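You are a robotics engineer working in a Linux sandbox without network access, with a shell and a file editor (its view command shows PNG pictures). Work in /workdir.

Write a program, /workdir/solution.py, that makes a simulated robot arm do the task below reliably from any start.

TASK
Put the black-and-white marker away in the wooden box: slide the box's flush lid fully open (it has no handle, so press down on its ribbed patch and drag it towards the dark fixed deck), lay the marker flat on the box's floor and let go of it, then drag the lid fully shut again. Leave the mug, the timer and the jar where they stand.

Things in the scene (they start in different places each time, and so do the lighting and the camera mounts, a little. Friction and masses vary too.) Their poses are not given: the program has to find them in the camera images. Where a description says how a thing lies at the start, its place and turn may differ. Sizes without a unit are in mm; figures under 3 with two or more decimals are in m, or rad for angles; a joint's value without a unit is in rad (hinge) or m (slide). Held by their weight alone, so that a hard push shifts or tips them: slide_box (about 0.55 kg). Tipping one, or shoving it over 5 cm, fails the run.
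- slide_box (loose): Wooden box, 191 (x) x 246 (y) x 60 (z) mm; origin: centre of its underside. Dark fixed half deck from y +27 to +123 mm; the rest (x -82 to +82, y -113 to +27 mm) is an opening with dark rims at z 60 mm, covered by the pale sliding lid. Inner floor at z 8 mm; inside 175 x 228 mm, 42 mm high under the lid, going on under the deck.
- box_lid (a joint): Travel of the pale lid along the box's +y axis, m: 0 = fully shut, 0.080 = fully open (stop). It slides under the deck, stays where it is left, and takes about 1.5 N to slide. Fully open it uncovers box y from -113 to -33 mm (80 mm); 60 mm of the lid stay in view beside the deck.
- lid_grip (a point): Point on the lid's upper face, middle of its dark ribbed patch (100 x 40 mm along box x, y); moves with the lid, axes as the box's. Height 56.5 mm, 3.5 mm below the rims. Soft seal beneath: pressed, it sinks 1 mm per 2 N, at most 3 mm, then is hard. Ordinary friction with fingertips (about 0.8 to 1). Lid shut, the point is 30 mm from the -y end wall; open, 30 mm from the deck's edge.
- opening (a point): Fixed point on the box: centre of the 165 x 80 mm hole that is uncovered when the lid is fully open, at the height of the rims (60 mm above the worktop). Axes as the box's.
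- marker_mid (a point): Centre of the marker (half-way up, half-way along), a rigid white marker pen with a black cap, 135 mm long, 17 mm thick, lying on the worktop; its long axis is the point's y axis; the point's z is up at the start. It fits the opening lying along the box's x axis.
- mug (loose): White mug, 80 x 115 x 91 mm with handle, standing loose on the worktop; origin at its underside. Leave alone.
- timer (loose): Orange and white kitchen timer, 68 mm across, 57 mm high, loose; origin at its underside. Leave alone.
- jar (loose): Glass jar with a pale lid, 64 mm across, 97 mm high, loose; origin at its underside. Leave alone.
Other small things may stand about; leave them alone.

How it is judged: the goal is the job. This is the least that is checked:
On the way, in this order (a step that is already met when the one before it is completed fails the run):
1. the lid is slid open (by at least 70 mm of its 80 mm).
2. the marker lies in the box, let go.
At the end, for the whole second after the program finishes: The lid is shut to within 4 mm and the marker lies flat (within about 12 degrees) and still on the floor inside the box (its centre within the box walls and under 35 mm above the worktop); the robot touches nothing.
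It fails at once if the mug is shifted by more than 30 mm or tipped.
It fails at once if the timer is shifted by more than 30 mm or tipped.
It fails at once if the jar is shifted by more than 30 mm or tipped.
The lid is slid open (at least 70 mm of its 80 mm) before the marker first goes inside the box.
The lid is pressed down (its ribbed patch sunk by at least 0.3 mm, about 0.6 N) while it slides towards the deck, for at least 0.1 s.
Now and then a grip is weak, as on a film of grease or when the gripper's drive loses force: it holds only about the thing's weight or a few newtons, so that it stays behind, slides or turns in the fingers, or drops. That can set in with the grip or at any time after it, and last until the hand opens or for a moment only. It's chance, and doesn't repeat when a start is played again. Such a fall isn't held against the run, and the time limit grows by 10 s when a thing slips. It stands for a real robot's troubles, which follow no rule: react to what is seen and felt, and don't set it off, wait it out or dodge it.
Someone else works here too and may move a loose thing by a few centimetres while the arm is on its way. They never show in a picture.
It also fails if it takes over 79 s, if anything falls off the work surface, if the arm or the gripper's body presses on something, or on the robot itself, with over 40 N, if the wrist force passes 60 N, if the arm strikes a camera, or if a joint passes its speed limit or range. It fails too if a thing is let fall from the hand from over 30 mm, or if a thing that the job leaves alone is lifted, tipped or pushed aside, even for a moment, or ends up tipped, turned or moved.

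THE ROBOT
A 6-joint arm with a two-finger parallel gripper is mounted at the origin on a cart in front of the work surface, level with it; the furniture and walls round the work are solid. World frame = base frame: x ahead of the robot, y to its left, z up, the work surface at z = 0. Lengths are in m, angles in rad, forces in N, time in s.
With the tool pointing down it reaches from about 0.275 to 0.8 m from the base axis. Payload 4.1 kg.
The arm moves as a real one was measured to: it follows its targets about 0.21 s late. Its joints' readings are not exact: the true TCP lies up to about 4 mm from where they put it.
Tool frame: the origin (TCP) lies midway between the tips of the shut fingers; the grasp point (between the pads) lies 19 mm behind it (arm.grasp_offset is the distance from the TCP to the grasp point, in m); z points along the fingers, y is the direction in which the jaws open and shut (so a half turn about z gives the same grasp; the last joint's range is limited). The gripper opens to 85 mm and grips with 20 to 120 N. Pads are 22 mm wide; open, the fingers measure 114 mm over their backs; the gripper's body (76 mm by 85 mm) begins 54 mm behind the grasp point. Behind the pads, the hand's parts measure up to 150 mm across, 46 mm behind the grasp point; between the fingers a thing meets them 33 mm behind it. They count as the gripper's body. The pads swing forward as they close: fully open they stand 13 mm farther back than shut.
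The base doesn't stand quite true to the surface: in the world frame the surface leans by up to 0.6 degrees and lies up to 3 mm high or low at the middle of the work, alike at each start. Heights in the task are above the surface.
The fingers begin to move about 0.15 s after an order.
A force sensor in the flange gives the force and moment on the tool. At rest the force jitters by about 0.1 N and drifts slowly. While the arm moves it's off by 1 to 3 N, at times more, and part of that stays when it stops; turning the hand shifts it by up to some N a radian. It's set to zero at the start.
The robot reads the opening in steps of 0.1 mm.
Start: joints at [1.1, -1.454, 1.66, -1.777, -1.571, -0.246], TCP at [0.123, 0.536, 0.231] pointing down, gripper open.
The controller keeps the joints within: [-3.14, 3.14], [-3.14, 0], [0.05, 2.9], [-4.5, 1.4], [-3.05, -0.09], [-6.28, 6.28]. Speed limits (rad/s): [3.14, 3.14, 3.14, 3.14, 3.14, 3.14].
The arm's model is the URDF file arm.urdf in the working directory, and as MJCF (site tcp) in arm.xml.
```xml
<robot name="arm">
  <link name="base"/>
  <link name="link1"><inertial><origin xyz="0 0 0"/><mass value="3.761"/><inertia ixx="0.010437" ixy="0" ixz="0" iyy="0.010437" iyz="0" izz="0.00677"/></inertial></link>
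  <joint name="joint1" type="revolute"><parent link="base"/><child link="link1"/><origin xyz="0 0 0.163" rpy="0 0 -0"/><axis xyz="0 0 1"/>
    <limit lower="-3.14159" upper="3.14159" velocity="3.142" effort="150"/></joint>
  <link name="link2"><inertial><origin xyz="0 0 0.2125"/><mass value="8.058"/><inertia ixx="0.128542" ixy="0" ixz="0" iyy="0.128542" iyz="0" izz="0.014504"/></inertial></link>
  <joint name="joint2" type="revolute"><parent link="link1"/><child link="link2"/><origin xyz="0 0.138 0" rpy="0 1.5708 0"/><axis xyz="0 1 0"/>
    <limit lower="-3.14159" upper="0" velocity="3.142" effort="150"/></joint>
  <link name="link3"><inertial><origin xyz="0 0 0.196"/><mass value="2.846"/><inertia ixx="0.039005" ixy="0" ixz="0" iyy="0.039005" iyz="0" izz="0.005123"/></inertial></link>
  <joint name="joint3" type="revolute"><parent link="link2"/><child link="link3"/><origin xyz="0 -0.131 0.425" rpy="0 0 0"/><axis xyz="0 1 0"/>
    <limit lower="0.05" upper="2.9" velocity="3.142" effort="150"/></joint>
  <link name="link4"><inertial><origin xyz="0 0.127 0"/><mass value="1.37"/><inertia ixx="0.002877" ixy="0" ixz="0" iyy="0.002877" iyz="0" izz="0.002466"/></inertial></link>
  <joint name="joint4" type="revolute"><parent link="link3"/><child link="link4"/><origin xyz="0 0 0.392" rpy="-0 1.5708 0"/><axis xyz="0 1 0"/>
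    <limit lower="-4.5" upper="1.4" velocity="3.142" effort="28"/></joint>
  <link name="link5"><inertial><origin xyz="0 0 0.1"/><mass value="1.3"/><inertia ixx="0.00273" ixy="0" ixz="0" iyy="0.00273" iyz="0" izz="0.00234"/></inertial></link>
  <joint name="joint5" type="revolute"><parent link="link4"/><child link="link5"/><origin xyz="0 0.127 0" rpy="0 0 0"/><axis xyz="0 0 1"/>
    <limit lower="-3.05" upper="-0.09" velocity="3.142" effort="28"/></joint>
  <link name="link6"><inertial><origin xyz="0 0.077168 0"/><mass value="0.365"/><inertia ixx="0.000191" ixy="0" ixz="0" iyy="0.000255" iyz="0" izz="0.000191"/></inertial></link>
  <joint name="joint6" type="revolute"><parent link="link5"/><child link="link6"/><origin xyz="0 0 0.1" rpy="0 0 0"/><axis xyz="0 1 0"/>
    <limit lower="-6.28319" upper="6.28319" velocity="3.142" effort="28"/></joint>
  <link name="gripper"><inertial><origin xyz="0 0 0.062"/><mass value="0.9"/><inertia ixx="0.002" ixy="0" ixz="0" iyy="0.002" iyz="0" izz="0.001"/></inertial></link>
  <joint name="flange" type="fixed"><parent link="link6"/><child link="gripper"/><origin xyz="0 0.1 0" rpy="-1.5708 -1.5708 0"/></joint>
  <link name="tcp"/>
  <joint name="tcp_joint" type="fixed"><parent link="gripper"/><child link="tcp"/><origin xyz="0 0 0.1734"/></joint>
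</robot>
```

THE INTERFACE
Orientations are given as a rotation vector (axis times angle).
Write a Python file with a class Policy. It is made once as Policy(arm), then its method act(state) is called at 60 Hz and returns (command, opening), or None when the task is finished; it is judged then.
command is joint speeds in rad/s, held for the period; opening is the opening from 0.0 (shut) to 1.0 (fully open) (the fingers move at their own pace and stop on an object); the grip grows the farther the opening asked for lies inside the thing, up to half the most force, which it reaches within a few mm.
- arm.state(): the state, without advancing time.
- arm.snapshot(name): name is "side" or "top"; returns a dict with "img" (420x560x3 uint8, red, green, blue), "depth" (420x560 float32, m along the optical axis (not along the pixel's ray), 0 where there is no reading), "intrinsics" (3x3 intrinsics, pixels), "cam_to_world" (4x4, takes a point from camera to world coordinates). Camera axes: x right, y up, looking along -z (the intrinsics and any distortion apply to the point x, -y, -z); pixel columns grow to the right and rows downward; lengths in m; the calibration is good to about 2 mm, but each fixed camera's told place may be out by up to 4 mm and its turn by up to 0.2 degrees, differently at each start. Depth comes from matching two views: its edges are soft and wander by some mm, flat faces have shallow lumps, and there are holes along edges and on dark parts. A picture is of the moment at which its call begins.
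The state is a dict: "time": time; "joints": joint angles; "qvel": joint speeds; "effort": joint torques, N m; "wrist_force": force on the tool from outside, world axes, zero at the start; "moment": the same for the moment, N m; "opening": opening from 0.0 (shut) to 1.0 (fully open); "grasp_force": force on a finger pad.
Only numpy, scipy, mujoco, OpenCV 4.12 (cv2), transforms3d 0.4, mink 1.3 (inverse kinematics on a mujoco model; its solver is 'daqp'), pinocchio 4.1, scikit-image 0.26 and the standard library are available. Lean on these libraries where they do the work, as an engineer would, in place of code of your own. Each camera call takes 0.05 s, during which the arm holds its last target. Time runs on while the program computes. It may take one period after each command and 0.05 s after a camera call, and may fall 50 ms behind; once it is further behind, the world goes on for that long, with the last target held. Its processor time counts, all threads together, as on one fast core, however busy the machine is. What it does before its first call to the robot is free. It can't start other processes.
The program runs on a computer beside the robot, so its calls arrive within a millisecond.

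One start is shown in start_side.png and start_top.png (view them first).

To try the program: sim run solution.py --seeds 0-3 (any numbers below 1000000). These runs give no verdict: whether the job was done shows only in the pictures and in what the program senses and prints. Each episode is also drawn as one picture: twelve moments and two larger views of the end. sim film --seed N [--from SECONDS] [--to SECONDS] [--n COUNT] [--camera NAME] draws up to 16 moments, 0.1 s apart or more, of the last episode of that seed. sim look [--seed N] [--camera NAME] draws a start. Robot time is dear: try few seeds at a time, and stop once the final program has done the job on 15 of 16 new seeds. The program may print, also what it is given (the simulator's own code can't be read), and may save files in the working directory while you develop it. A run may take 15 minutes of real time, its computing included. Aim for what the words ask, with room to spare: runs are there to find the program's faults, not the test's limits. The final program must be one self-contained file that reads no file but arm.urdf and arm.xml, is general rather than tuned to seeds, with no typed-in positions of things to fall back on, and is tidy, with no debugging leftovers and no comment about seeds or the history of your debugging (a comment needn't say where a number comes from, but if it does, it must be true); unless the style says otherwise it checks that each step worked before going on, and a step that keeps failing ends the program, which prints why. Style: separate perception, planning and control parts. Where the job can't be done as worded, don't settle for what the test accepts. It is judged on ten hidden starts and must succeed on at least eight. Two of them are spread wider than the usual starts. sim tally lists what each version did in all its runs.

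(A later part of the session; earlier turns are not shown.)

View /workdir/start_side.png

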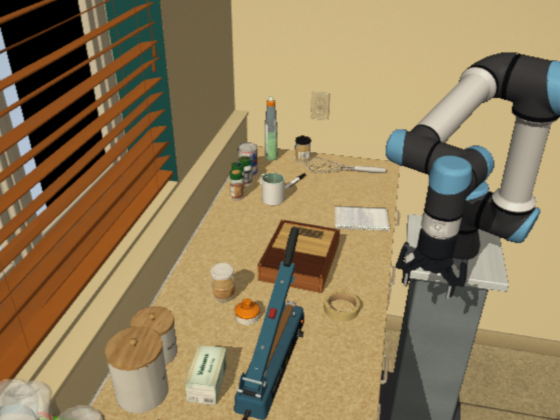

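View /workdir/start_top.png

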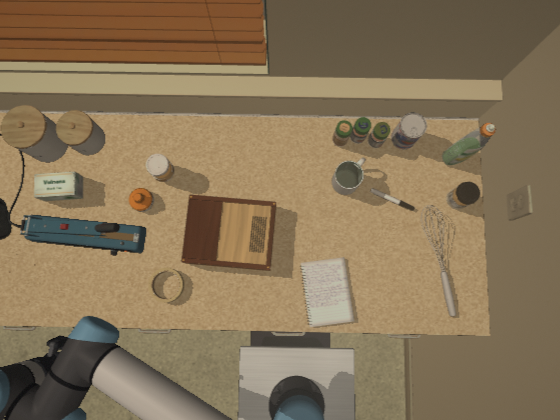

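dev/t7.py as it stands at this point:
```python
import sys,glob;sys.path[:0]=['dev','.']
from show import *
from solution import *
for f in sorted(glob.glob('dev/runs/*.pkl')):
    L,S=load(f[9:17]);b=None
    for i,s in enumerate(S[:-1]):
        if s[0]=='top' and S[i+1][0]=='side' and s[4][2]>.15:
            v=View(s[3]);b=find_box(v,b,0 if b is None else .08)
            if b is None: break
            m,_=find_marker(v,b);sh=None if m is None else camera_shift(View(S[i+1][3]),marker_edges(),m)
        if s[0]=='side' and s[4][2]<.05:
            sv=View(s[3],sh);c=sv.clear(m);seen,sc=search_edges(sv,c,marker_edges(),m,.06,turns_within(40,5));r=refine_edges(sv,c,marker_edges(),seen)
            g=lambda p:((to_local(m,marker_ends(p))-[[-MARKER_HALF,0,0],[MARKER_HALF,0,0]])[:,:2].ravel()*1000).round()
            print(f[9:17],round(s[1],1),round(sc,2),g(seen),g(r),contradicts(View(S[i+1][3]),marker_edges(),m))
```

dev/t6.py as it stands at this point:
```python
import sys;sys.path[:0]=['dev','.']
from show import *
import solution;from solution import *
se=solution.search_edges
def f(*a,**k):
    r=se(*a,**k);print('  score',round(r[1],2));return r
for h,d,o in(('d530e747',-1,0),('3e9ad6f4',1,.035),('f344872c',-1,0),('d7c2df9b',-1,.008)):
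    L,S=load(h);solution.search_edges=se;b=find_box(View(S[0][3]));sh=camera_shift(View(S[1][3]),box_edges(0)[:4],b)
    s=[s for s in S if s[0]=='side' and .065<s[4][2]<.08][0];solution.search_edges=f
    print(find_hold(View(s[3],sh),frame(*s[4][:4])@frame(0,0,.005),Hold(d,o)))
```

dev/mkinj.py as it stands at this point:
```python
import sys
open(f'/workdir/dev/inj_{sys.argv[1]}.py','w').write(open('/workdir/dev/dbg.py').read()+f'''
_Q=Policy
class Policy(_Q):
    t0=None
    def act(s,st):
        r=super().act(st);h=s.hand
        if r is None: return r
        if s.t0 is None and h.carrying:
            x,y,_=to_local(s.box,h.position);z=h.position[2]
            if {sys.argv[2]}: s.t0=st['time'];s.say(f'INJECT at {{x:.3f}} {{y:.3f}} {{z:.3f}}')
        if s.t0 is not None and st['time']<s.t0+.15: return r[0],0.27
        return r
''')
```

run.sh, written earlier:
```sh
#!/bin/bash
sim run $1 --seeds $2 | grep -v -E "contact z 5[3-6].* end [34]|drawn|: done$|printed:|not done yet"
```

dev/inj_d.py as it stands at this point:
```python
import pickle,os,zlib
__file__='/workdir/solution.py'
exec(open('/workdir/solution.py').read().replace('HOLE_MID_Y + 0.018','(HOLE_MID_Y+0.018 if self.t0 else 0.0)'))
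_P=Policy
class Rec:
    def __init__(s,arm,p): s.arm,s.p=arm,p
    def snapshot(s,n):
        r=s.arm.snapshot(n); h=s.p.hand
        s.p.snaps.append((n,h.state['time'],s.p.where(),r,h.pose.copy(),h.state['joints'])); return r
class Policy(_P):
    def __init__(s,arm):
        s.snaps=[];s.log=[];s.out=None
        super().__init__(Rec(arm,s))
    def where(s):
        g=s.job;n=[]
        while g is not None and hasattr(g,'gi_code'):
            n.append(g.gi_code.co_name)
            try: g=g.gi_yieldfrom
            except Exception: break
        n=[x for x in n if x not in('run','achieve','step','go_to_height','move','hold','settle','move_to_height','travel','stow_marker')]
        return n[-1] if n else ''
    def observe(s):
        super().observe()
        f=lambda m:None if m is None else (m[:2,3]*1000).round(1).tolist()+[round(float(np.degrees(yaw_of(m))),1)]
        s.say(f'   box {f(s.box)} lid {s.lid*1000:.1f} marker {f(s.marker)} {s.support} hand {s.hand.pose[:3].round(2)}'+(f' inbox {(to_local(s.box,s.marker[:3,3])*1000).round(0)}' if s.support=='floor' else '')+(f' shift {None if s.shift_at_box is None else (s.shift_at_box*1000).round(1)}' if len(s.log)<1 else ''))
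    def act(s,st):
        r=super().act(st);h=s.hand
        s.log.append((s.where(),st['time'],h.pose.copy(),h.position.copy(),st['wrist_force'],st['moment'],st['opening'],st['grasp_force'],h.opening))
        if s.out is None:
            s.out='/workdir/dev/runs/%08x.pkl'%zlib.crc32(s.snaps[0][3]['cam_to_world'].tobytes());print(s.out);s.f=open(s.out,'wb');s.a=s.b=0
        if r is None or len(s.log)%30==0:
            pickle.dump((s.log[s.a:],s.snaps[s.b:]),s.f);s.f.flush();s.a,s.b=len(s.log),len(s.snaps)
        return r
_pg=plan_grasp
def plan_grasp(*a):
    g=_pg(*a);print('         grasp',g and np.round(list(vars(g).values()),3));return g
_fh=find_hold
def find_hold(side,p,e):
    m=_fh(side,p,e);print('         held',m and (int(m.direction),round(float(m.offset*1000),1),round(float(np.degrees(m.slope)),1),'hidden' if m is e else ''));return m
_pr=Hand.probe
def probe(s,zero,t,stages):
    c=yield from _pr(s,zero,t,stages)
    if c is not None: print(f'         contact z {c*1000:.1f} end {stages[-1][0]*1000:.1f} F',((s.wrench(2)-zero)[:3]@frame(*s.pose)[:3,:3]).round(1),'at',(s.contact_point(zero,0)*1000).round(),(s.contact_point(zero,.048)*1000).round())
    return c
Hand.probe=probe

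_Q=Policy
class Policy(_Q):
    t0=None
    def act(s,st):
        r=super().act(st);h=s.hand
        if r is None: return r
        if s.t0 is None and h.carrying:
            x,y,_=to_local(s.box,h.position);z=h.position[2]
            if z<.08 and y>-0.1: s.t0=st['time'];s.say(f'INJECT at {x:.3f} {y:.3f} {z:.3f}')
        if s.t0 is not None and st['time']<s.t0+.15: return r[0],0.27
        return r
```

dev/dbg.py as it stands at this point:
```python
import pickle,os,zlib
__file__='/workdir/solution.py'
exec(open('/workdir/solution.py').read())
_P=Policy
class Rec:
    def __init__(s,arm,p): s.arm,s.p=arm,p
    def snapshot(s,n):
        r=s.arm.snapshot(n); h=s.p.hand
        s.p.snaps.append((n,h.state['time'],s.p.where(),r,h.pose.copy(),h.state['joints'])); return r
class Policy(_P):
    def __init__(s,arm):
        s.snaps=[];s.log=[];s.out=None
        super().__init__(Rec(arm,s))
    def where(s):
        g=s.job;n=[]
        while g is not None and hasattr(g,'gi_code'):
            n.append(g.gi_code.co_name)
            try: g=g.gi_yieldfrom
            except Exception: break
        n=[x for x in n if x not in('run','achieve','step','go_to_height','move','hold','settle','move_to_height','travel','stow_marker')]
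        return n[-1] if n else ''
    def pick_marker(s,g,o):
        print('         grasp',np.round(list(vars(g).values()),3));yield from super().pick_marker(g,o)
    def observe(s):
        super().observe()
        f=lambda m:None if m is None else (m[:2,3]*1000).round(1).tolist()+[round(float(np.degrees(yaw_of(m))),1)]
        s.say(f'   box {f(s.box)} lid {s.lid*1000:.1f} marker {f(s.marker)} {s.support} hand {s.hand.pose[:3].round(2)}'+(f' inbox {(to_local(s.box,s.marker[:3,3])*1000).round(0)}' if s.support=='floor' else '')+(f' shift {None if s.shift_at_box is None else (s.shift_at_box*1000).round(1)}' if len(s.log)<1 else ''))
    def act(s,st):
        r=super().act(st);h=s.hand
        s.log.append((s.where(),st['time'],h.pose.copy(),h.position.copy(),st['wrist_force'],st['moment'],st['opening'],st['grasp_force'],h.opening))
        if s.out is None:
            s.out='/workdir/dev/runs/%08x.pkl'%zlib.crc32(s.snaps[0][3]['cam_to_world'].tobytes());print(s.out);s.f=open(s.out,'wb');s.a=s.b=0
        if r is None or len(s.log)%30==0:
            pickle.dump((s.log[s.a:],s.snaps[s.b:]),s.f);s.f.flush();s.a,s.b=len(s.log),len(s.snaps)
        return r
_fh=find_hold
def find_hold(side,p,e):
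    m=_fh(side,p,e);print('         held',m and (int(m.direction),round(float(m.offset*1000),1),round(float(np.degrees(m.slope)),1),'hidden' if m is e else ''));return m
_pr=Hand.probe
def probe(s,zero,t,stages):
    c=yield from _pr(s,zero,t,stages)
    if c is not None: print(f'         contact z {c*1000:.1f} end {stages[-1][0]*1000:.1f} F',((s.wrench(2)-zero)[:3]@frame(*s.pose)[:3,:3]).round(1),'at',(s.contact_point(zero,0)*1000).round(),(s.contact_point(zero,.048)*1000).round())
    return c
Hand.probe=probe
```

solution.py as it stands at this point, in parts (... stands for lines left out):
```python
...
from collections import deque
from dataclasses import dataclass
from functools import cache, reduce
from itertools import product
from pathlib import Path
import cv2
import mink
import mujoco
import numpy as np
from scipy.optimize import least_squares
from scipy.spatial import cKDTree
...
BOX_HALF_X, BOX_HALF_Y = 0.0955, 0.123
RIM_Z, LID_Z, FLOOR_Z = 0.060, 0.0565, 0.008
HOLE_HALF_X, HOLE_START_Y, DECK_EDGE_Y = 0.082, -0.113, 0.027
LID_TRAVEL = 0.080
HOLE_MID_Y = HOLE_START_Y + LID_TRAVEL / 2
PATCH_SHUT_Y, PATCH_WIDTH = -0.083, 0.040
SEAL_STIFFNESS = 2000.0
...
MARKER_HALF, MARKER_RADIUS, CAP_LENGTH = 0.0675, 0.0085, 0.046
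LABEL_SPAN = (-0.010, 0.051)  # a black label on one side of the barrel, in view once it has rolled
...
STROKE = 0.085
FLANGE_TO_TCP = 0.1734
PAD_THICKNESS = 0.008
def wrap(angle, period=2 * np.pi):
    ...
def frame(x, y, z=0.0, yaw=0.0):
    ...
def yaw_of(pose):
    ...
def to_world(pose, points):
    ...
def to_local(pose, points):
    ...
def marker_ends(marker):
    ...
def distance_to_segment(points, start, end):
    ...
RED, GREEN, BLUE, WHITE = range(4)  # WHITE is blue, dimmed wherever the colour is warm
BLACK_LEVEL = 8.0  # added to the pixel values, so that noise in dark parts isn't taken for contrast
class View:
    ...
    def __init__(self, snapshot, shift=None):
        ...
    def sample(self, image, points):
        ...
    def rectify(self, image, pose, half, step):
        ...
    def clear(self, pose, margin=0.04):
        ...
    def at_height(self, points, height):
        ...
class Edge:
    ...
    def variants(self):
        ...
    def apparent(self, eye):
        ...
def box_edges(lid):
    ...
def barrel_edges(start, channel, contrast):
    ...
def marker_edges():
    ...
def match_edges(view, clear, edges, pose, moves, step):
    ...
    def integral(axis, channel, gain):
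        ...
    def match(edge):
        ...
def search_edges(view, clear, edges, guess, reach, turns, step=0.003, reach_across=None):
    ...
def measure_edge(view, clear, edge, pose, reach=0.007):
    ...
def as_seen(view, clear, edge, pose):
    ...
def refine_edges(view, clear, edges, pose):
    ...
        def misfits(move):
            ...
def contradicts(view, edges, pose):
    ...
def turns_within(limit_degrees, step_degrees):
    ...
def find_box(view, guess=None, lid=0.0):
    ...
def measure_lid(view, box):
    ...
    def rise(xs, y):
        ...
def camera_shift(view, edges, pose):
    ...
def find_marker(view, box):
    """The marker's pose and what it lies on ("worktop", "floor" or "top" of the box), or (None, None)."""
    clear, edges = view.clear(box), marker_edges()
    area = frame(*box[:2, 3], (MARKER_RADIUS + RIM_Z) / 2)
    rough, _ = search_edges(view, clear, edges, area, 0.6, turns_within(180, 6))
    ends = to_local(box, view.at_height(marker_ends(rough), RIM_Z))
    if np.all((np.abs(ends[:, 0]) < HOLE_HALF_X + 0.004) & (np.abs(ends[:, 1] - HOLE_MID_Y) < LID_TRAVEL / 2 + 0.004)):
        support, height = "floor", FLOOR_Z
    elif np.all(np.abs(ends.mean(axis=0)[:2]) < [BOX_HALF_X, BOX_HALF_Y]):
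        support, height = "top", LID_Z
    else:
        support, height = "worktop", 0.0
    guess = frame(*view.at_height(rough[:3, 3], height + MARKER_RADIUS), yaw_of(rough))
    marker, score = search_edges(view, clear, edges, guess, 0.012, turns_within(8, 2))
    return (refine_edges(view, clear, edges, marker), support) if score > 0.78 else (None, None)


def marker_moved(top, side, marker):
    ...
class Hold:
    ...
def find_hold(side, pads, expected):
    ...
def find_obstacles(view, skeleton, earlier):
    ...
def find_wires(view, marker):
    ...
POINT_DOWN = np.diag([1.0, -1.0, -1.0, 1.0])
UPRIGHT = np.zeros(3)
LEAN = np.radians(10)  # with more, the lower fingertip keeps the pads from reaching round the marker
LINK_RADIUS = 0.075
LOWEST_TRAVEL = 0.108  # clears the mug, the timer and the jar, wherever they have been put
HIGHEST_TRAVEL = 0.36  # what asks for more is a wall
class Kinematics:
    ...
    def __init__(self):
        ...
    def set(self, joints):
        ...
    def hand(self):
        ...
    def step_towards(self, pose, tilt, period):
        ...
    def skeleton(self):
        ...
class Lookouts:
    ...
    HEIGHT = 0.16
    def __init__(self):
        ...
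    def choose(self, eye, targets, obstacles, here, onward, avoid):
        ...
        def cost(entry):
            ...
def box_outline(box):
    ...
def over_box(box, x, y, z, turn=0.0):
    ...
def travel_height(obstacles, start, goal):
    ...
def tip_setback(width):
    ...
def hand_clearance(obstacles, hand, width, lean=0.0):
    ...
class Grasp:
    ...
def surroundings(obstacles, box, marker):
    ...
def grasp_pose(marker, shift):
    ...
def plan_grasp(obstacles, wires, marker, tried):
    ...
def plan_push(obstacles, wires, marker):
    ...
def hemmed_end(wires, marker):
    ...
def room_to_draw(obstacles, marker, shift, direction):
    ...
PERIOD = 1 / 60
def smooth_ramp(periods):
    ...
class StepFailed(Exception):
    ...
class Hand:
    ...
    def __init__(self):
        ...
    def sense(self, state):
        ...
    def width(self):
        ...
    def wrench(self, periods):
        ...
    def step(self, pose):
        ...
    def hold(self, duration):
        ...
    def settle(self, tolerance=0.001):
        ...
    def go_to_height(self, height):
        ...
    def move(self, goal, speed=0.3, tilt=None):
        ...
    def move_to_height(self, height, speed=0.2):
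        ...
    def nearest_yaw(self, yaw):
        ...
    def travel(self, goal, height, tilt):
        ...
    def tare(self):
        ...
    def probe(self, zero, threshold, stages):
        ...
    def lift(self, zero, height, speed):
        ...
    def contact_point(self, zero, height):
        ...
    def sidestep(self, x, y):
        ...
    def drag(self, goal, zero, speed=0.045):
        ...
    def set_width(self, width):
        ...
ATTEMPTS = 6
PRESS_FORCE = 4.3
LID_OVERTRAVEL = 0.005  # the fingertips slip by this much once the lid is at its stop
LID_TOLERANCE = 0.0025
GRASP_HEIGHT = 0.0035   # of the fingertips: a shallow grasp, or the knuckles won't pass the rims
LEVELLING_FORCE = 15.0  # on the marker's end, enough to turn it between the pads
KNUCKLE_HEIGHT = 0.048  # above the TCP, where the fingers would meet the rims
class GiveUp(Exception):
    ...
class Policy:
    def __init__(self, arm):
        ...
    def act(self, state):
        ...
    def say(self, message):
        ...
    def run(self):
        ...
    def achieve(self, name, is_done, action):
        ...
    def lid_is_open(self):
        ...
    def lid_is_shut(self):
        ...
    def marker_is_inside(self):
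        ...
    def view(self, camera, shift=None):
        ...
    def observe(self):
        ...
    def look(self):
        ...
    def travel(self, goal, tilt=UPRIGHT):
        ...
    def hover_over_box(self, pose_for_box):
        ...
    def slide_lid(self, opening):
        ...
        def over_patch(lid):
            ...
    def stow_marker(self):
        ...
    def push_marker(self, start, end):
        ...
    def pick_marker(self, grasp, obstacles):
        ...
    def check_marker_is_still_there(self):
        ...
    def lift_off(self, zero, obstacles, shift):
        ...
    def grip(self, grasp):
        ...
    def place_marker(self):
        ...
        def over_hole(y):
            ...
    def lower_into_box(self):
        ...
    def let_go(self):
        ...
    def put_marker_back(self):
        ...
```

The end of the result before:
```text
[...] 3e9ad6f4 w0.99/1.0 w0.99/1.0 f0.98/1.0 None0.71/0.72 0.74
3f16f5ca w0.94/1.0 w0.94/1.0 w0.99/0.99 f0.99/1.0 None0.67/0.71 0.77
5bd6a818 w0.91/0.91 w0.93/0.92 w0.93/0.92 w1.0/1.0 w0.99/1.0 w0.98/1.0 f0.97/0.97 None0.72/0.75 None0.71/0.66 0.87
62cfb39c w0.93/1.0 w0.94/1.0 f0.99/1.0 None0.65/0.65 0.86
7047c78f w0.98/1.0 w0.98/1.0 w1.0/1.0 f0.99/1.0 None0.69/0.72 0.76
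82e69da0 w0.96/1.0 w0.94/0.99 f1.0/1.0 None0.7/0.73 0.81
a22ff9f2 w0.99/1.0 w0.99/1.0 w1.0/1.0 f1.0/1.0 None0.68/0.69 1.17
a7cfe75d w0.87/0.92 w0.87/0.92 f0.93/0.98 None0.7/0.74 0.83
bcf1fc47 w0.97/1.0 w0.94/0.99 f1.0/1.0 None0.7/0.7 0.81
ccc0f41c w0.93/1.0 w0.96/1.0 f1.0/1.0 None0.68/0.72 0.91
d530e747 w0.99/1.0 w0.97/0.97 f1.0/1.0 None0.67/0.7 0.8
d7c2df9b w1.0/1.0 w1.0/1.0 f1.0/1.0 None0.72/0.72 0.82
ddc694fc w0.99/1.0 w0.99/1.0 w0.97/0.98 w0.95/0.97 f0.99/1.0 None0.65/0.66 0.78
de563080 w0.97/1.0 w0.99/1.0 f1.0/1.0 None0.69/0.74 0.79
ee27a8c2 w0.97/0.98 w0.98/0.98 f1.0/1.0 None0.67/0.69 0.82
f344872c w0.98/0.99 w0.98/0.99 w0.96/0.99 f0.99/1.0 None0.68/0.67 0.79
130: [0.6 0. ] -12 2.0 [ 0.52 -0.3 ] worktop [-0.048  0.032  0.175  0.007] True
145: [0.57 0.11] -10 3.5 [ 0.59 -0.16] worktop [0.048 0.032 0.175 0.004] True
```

```bash
cd /workdir; sed -i 's/if score > 0.78 else (None, None)/if score > 0.83 else (None, None)/' solution.py; python dev/t7.py; python dev/t6.py 2>&1 | tail -8
python dev/mkinj.py c "z>.02"; python dev/mkinj.py d "z<.08 and y>-0.1"
sed -i "s|exec(open('/workdir/solution.py').read())|exec(open('/workdir/solution.py').read().replace('HOLE_MID_Y + 0.018','(HOLE_MID_Y+0.018 if self.t0 else 0.0)'))|" dev/inj_d.py
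dev/run.sh dev/inj_c.py 22; dev/run.sh dev/inj_d.py 23;  dev/run.sh dev/dbg.py 117; dev/run.sh dev/dbg.py 145
```

```text
092b99d5 13.2 0.81 [-0.  0.  0. -0.] [-2.  1. -2. -1.] False
1100a156 14.1 0.94 [ 0.  0. -0.  0.] [ 1.  2.  1. -1.] False
16c84d0e 13.3 0.85 [0. 3. 0. 3.] [ 4.  6.  3. -2.] False
2383bb46 13.9 0.96 [ 0. -6. -0.  6.] [ 1. -6.  0.  4.] False
36851add 13.6 0.83 [ 0.  0. -0.  0.] [ 0. -2.  0.  0.] False
3f16f5ca 13.6 0.72 [  3. -18.   3. -18.] [ -4. -20.  -4. -17.] False
3f16f5ca 17.2 0.77 [-0. -0.  0.  0.] [-2. -2. -2.  2.] False
5bd6a818 13.3 0.89 [ -6. -18.  -6. -18.] [ -3. -20.  -3. -20.] True
5bd6a818 16.8 0.92 [-3.  0. -3. -0.] [ 0.  1.  0. -1.] False
62cfb39c 13.5 0.84 [ 3. -0.  3. -0.] [ 0. -1.  0.  0.] False
7047c78f 13.5 0.86 [15. -9. 15. -9.] [ 14. -12.  14.  -9.] True
7047c78f 17.2 0.86 [ 3. -0.  3. -0.] [ 0. -0.  0. -1.] False
82e69da0 12.7 0.72 [27.  3. 27.  3.] [37.  1. 37.  1.] False
a22ff9f2 13.4 0.86 [ 33. -15.  33. -15.] [ 30. -14.  30. -16.] False
a22ff9f2 17.1 0.96 [-0.  0.  0. -0.] [-0.  0. -0. -1.] False
a7cfe75d 13.4 0.81 [9. 3. 9. 3.] [12. -1. 12.  1.] False
bcf1fc47 14.6 0.53 [ 1. 12.  0.  0.] [ 3. 14.  2. -4.] False
ccc0f41c 13.1 0.81 [ 3. -3.  2.  9.] [-1. -4. -2.  5.] False
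d530e747 13.8 0.74 [3. 0. 3. 0.] [-0.  0. -0.  0.] False
d7c2df9b 14.3 0.9 [-3.  0. -3. -0.] [-11.   3. -11.  -2.] False
ddc694fc 13.0 0.85 [-27.  15. -27.  15.] [-27.  11. -27.  15.] True
ddc694fc 16.6 0.85 [12.  0. 12.  0.] [13. -1. 13. -0.] False
ddc694fc 20.4 0.85 [12. -0. 12.  0.] [14.  0. 14. -0.] True
de563080 13.7 0.93 [ 6.  0.  6. -0.] [ 5.  1.  5. -1.] False
ee27a8c2 14.2 0.92 [ 3.  6.  3. -6.] [ 1.  4.  1. -4.] False
f344872c 13.2 0.78 [ 2.  9.  1. 21.] [-2. 14. -2. 13.] False
f344872c 16.8 0.82 [-9.  0. -9. -0.] [-18.   2. -18.  -1.] False
  score 1.0
Hold(direction=-1, offset=np.float64(-0.00835921083550361), slope=np.float64(0.05594487745416188))
  score 1.0
Hold(direction=1, offset=np.float64(0.036130804493438), slope=np.float64(0.02377784150807112))
  score 1.0
Hold(direction=-1, offset=np.float64(0.0054760179521465), slope=np.float64(-0.02739244372768435))
  score 1.0
Hold(direction=-1, offset=np.float64(0.009653263313189053), slope=np.float64(-0.02082230358009066))
seed 22: ran (46.73 s, 2.1 s of it while the program computed)
  peaks (forces smoothed over 0.04 s; joint_speed as a share of its limit): {'wrist_N': 9.58, 'joint_speed': 0.68}
      0.0 s:    box [648.2, 77.5, 5.1] lid 2.5 marker [548.9, -238.1, 144.4] worktop hand [0.12 0.54 0.23] shift [ 2.1 -2.5  0. ]
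    /workdir/dev/runs/36851add.pkl
     12.1 s:    box [648.3, 77.5, 5.1] lid 80.5 marker [548.9, -238.0, 144.4] worktop hand [ 0.48 -0.33  0.16]
             grasp [0.012 0.052 0.    0.018]
             contact z -4.7 end -12.2 F [2.5 0.1 5.9] at [39. 13.] [58. 11.]
     18.8 s: INJECT at -0.136 -0.298 0.020
     19.2 s: lay the marker in the box: the marker slipped out of the fingers
     20.6 s:    box [648.3, 77.5, 5.1] lid 80.5 marker [560.2, -220.9, 144.0] worktop hand [ 0.48 -0.33  0.16]
             grasp [0.024 0.052 0.    0.017]
             contact z -4.6 end -12.2 F [ 2.7 -0.   5.8] at [46. 17.] [65. 17.]
             held (1, -23.9, 2.3, '')
             contact z 12.6 end 2.8 F [ 0.2 -0.8  3.9] at [34.  4.] [37. -4.]
     36.2 s:    box [648.3, 77.1, 5.1] lid 80.5 marker [652.6, 4.5, -174.2] floor hand [ 0.6  -0.16  0.16] inbox [ -2. -73. -44.]
     45.1 s:    box [648.2, 77.0, 5.1] lid 0.0 marker None None hand [ 0.6  -0.16  0.16]
     45.1 s: done: the marker is in the box and the lid is shut
1 run
seed 23: ran (17.52 s, 2.11 s of it while the program computed)
  peaks (forces smoothed over 0.04 s; joint_speed as a share of its limit): {'wrist_N': 6.63, 'joint_speed': 0.49}; upsets: ['marker was moved 27 mm at 12.7 s']
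      0.0 s:    box [647.2, 163.9, -13.6] lid 0.0 marker [568.9, -323.0, 118.4] worktop hand [0.12 0.54 0.23] shift [ 1.7 -3.4  0. ]
    /workdir/dev/runs/2eb21db0.pkl
     11.0 s:    box [647.0, 163.9, -13.7] lid 80.0 marker [568.9, -323.0, 118.3] worktop hand [ 0.46 -0.04  0.16]
             grasp [0.    0.032 0.175 0.001]
     14.0 s: lay the marker in the box: the marker seems to have been moved
     15.6 s:    box [647.1, 163.9, -13.7] lid 79.5 marker [590.0, -306.5, 118.0] worktop hand [ 0.47 -0.4   0.16]
     15.6 s: giving up: there is no room for the fingers round the marker
1 run
seed 117: ran (43.81 s, 2.26 s of it while the program computed)
  peaks (forces smoothed over 0.04 s; joint_speed as a share of its limit): {'wrist_N': 11.64, 'joint_speed': 0.51}; upsets: ['marker was moved 29 mm at 11.7 s']
      0.0 s:    box [522.2, 157.4, -8.1] lid 1.0 marker [491.7, -318.0, -176.7] worktop hand [0.12 0.54 0.23] shift [ 2.  -5.1  0. ]
    /workdir/dev/runs/839a4b0f.pkl
     10.7 s:    box [522.0, 157.5, -8.1] lid 79.5 marker [491.6, -317.8, -176.5] worktop hand [ 0.41 -0.07  0.16]
             grasp [ 0.     0.052  0.    -0.019]
     13.1 s: lay the marker in the box: the marker seems to have been moved
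     14.6 s:    box [522.1, 157.4, -8.1] lid 79.5 marker [505.2, -291.4, -175.8] worktop hand [ 0.47 -0.4   0.16]
             grasp [ 0.048  0.032  0.    -0.006]
             contact z -1.8 end -8.5 F [-2.8  2.   8. ] at [-15.  56.] [-32.  66.]
             held (-1, -49.6, -6.9, '')
             contact z 12.1 end 3.7 F [-2.   0.1  6.6] at [-36. -10.] [-50.  -8.]
     33.2 s:    box [522.2, 157.4, -8.2] lid 79.5 marker [511.8, 86.5, 171.8] floor hand [0.32 0.12 0.16] inbox [ -0. -72. -44.]
     42.1 s:    box [522.2, 157.3, -8.1] lid -0.5 marker None None hand [0.32 0.12 0.16]
     42.1 s: done: the marker is in the box and the lid is shut
1 run
seed 145: ran (38.94 s, 1.16 s of it while the program computed)
  peaks (forces smoothed over 0.04 s; joint_speed as a share of its limit): {'wrist_N': 7.82, 'joint_speed': 0.67}
      0.0 s:    box [568.8, 112.1, -10.0] lid 3.5 marker [585.3, -157.5, 86.9] worktop hand [0.12 0.54 0.23] shift [-7.   4.5  0. ]
    /workdir/dev/runs/2ff509b7.pkl
     10.7 s:    box [568.7, 112.1, -10.1] lid 80.0 marker [585.3, -157.4, 86.9] worktop hand [ 0.37 -0.07  0.16]
             grasp [0.048 0.032 0.175 0.005]
             contact z 2.3 end -4.9 F [0.4 1.3 4. ] at [14. 54.] [19. 61.]
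             held (1, -48.0, -0.7, '')
             contact z 12.3 end 3.1 F [0.9 0.3 4.4] at [ -6. -17.] [ 10. -13.]
     28.6 s:    box [568.7, 112.2, -10.0] lid 80.0 marker [556.4, 39.8, 172.8] floor hand [ 0.57 -0.1   0.16] inbox [  0. -73. -44.]
     37.2 s:    box [568.8, 112.0, -9.9] lid 0.0 marker None None hand [ 0.57 -0.1   0.16]
     37.2 s: done: the marker is in the box and the lid is shut
1 run
```

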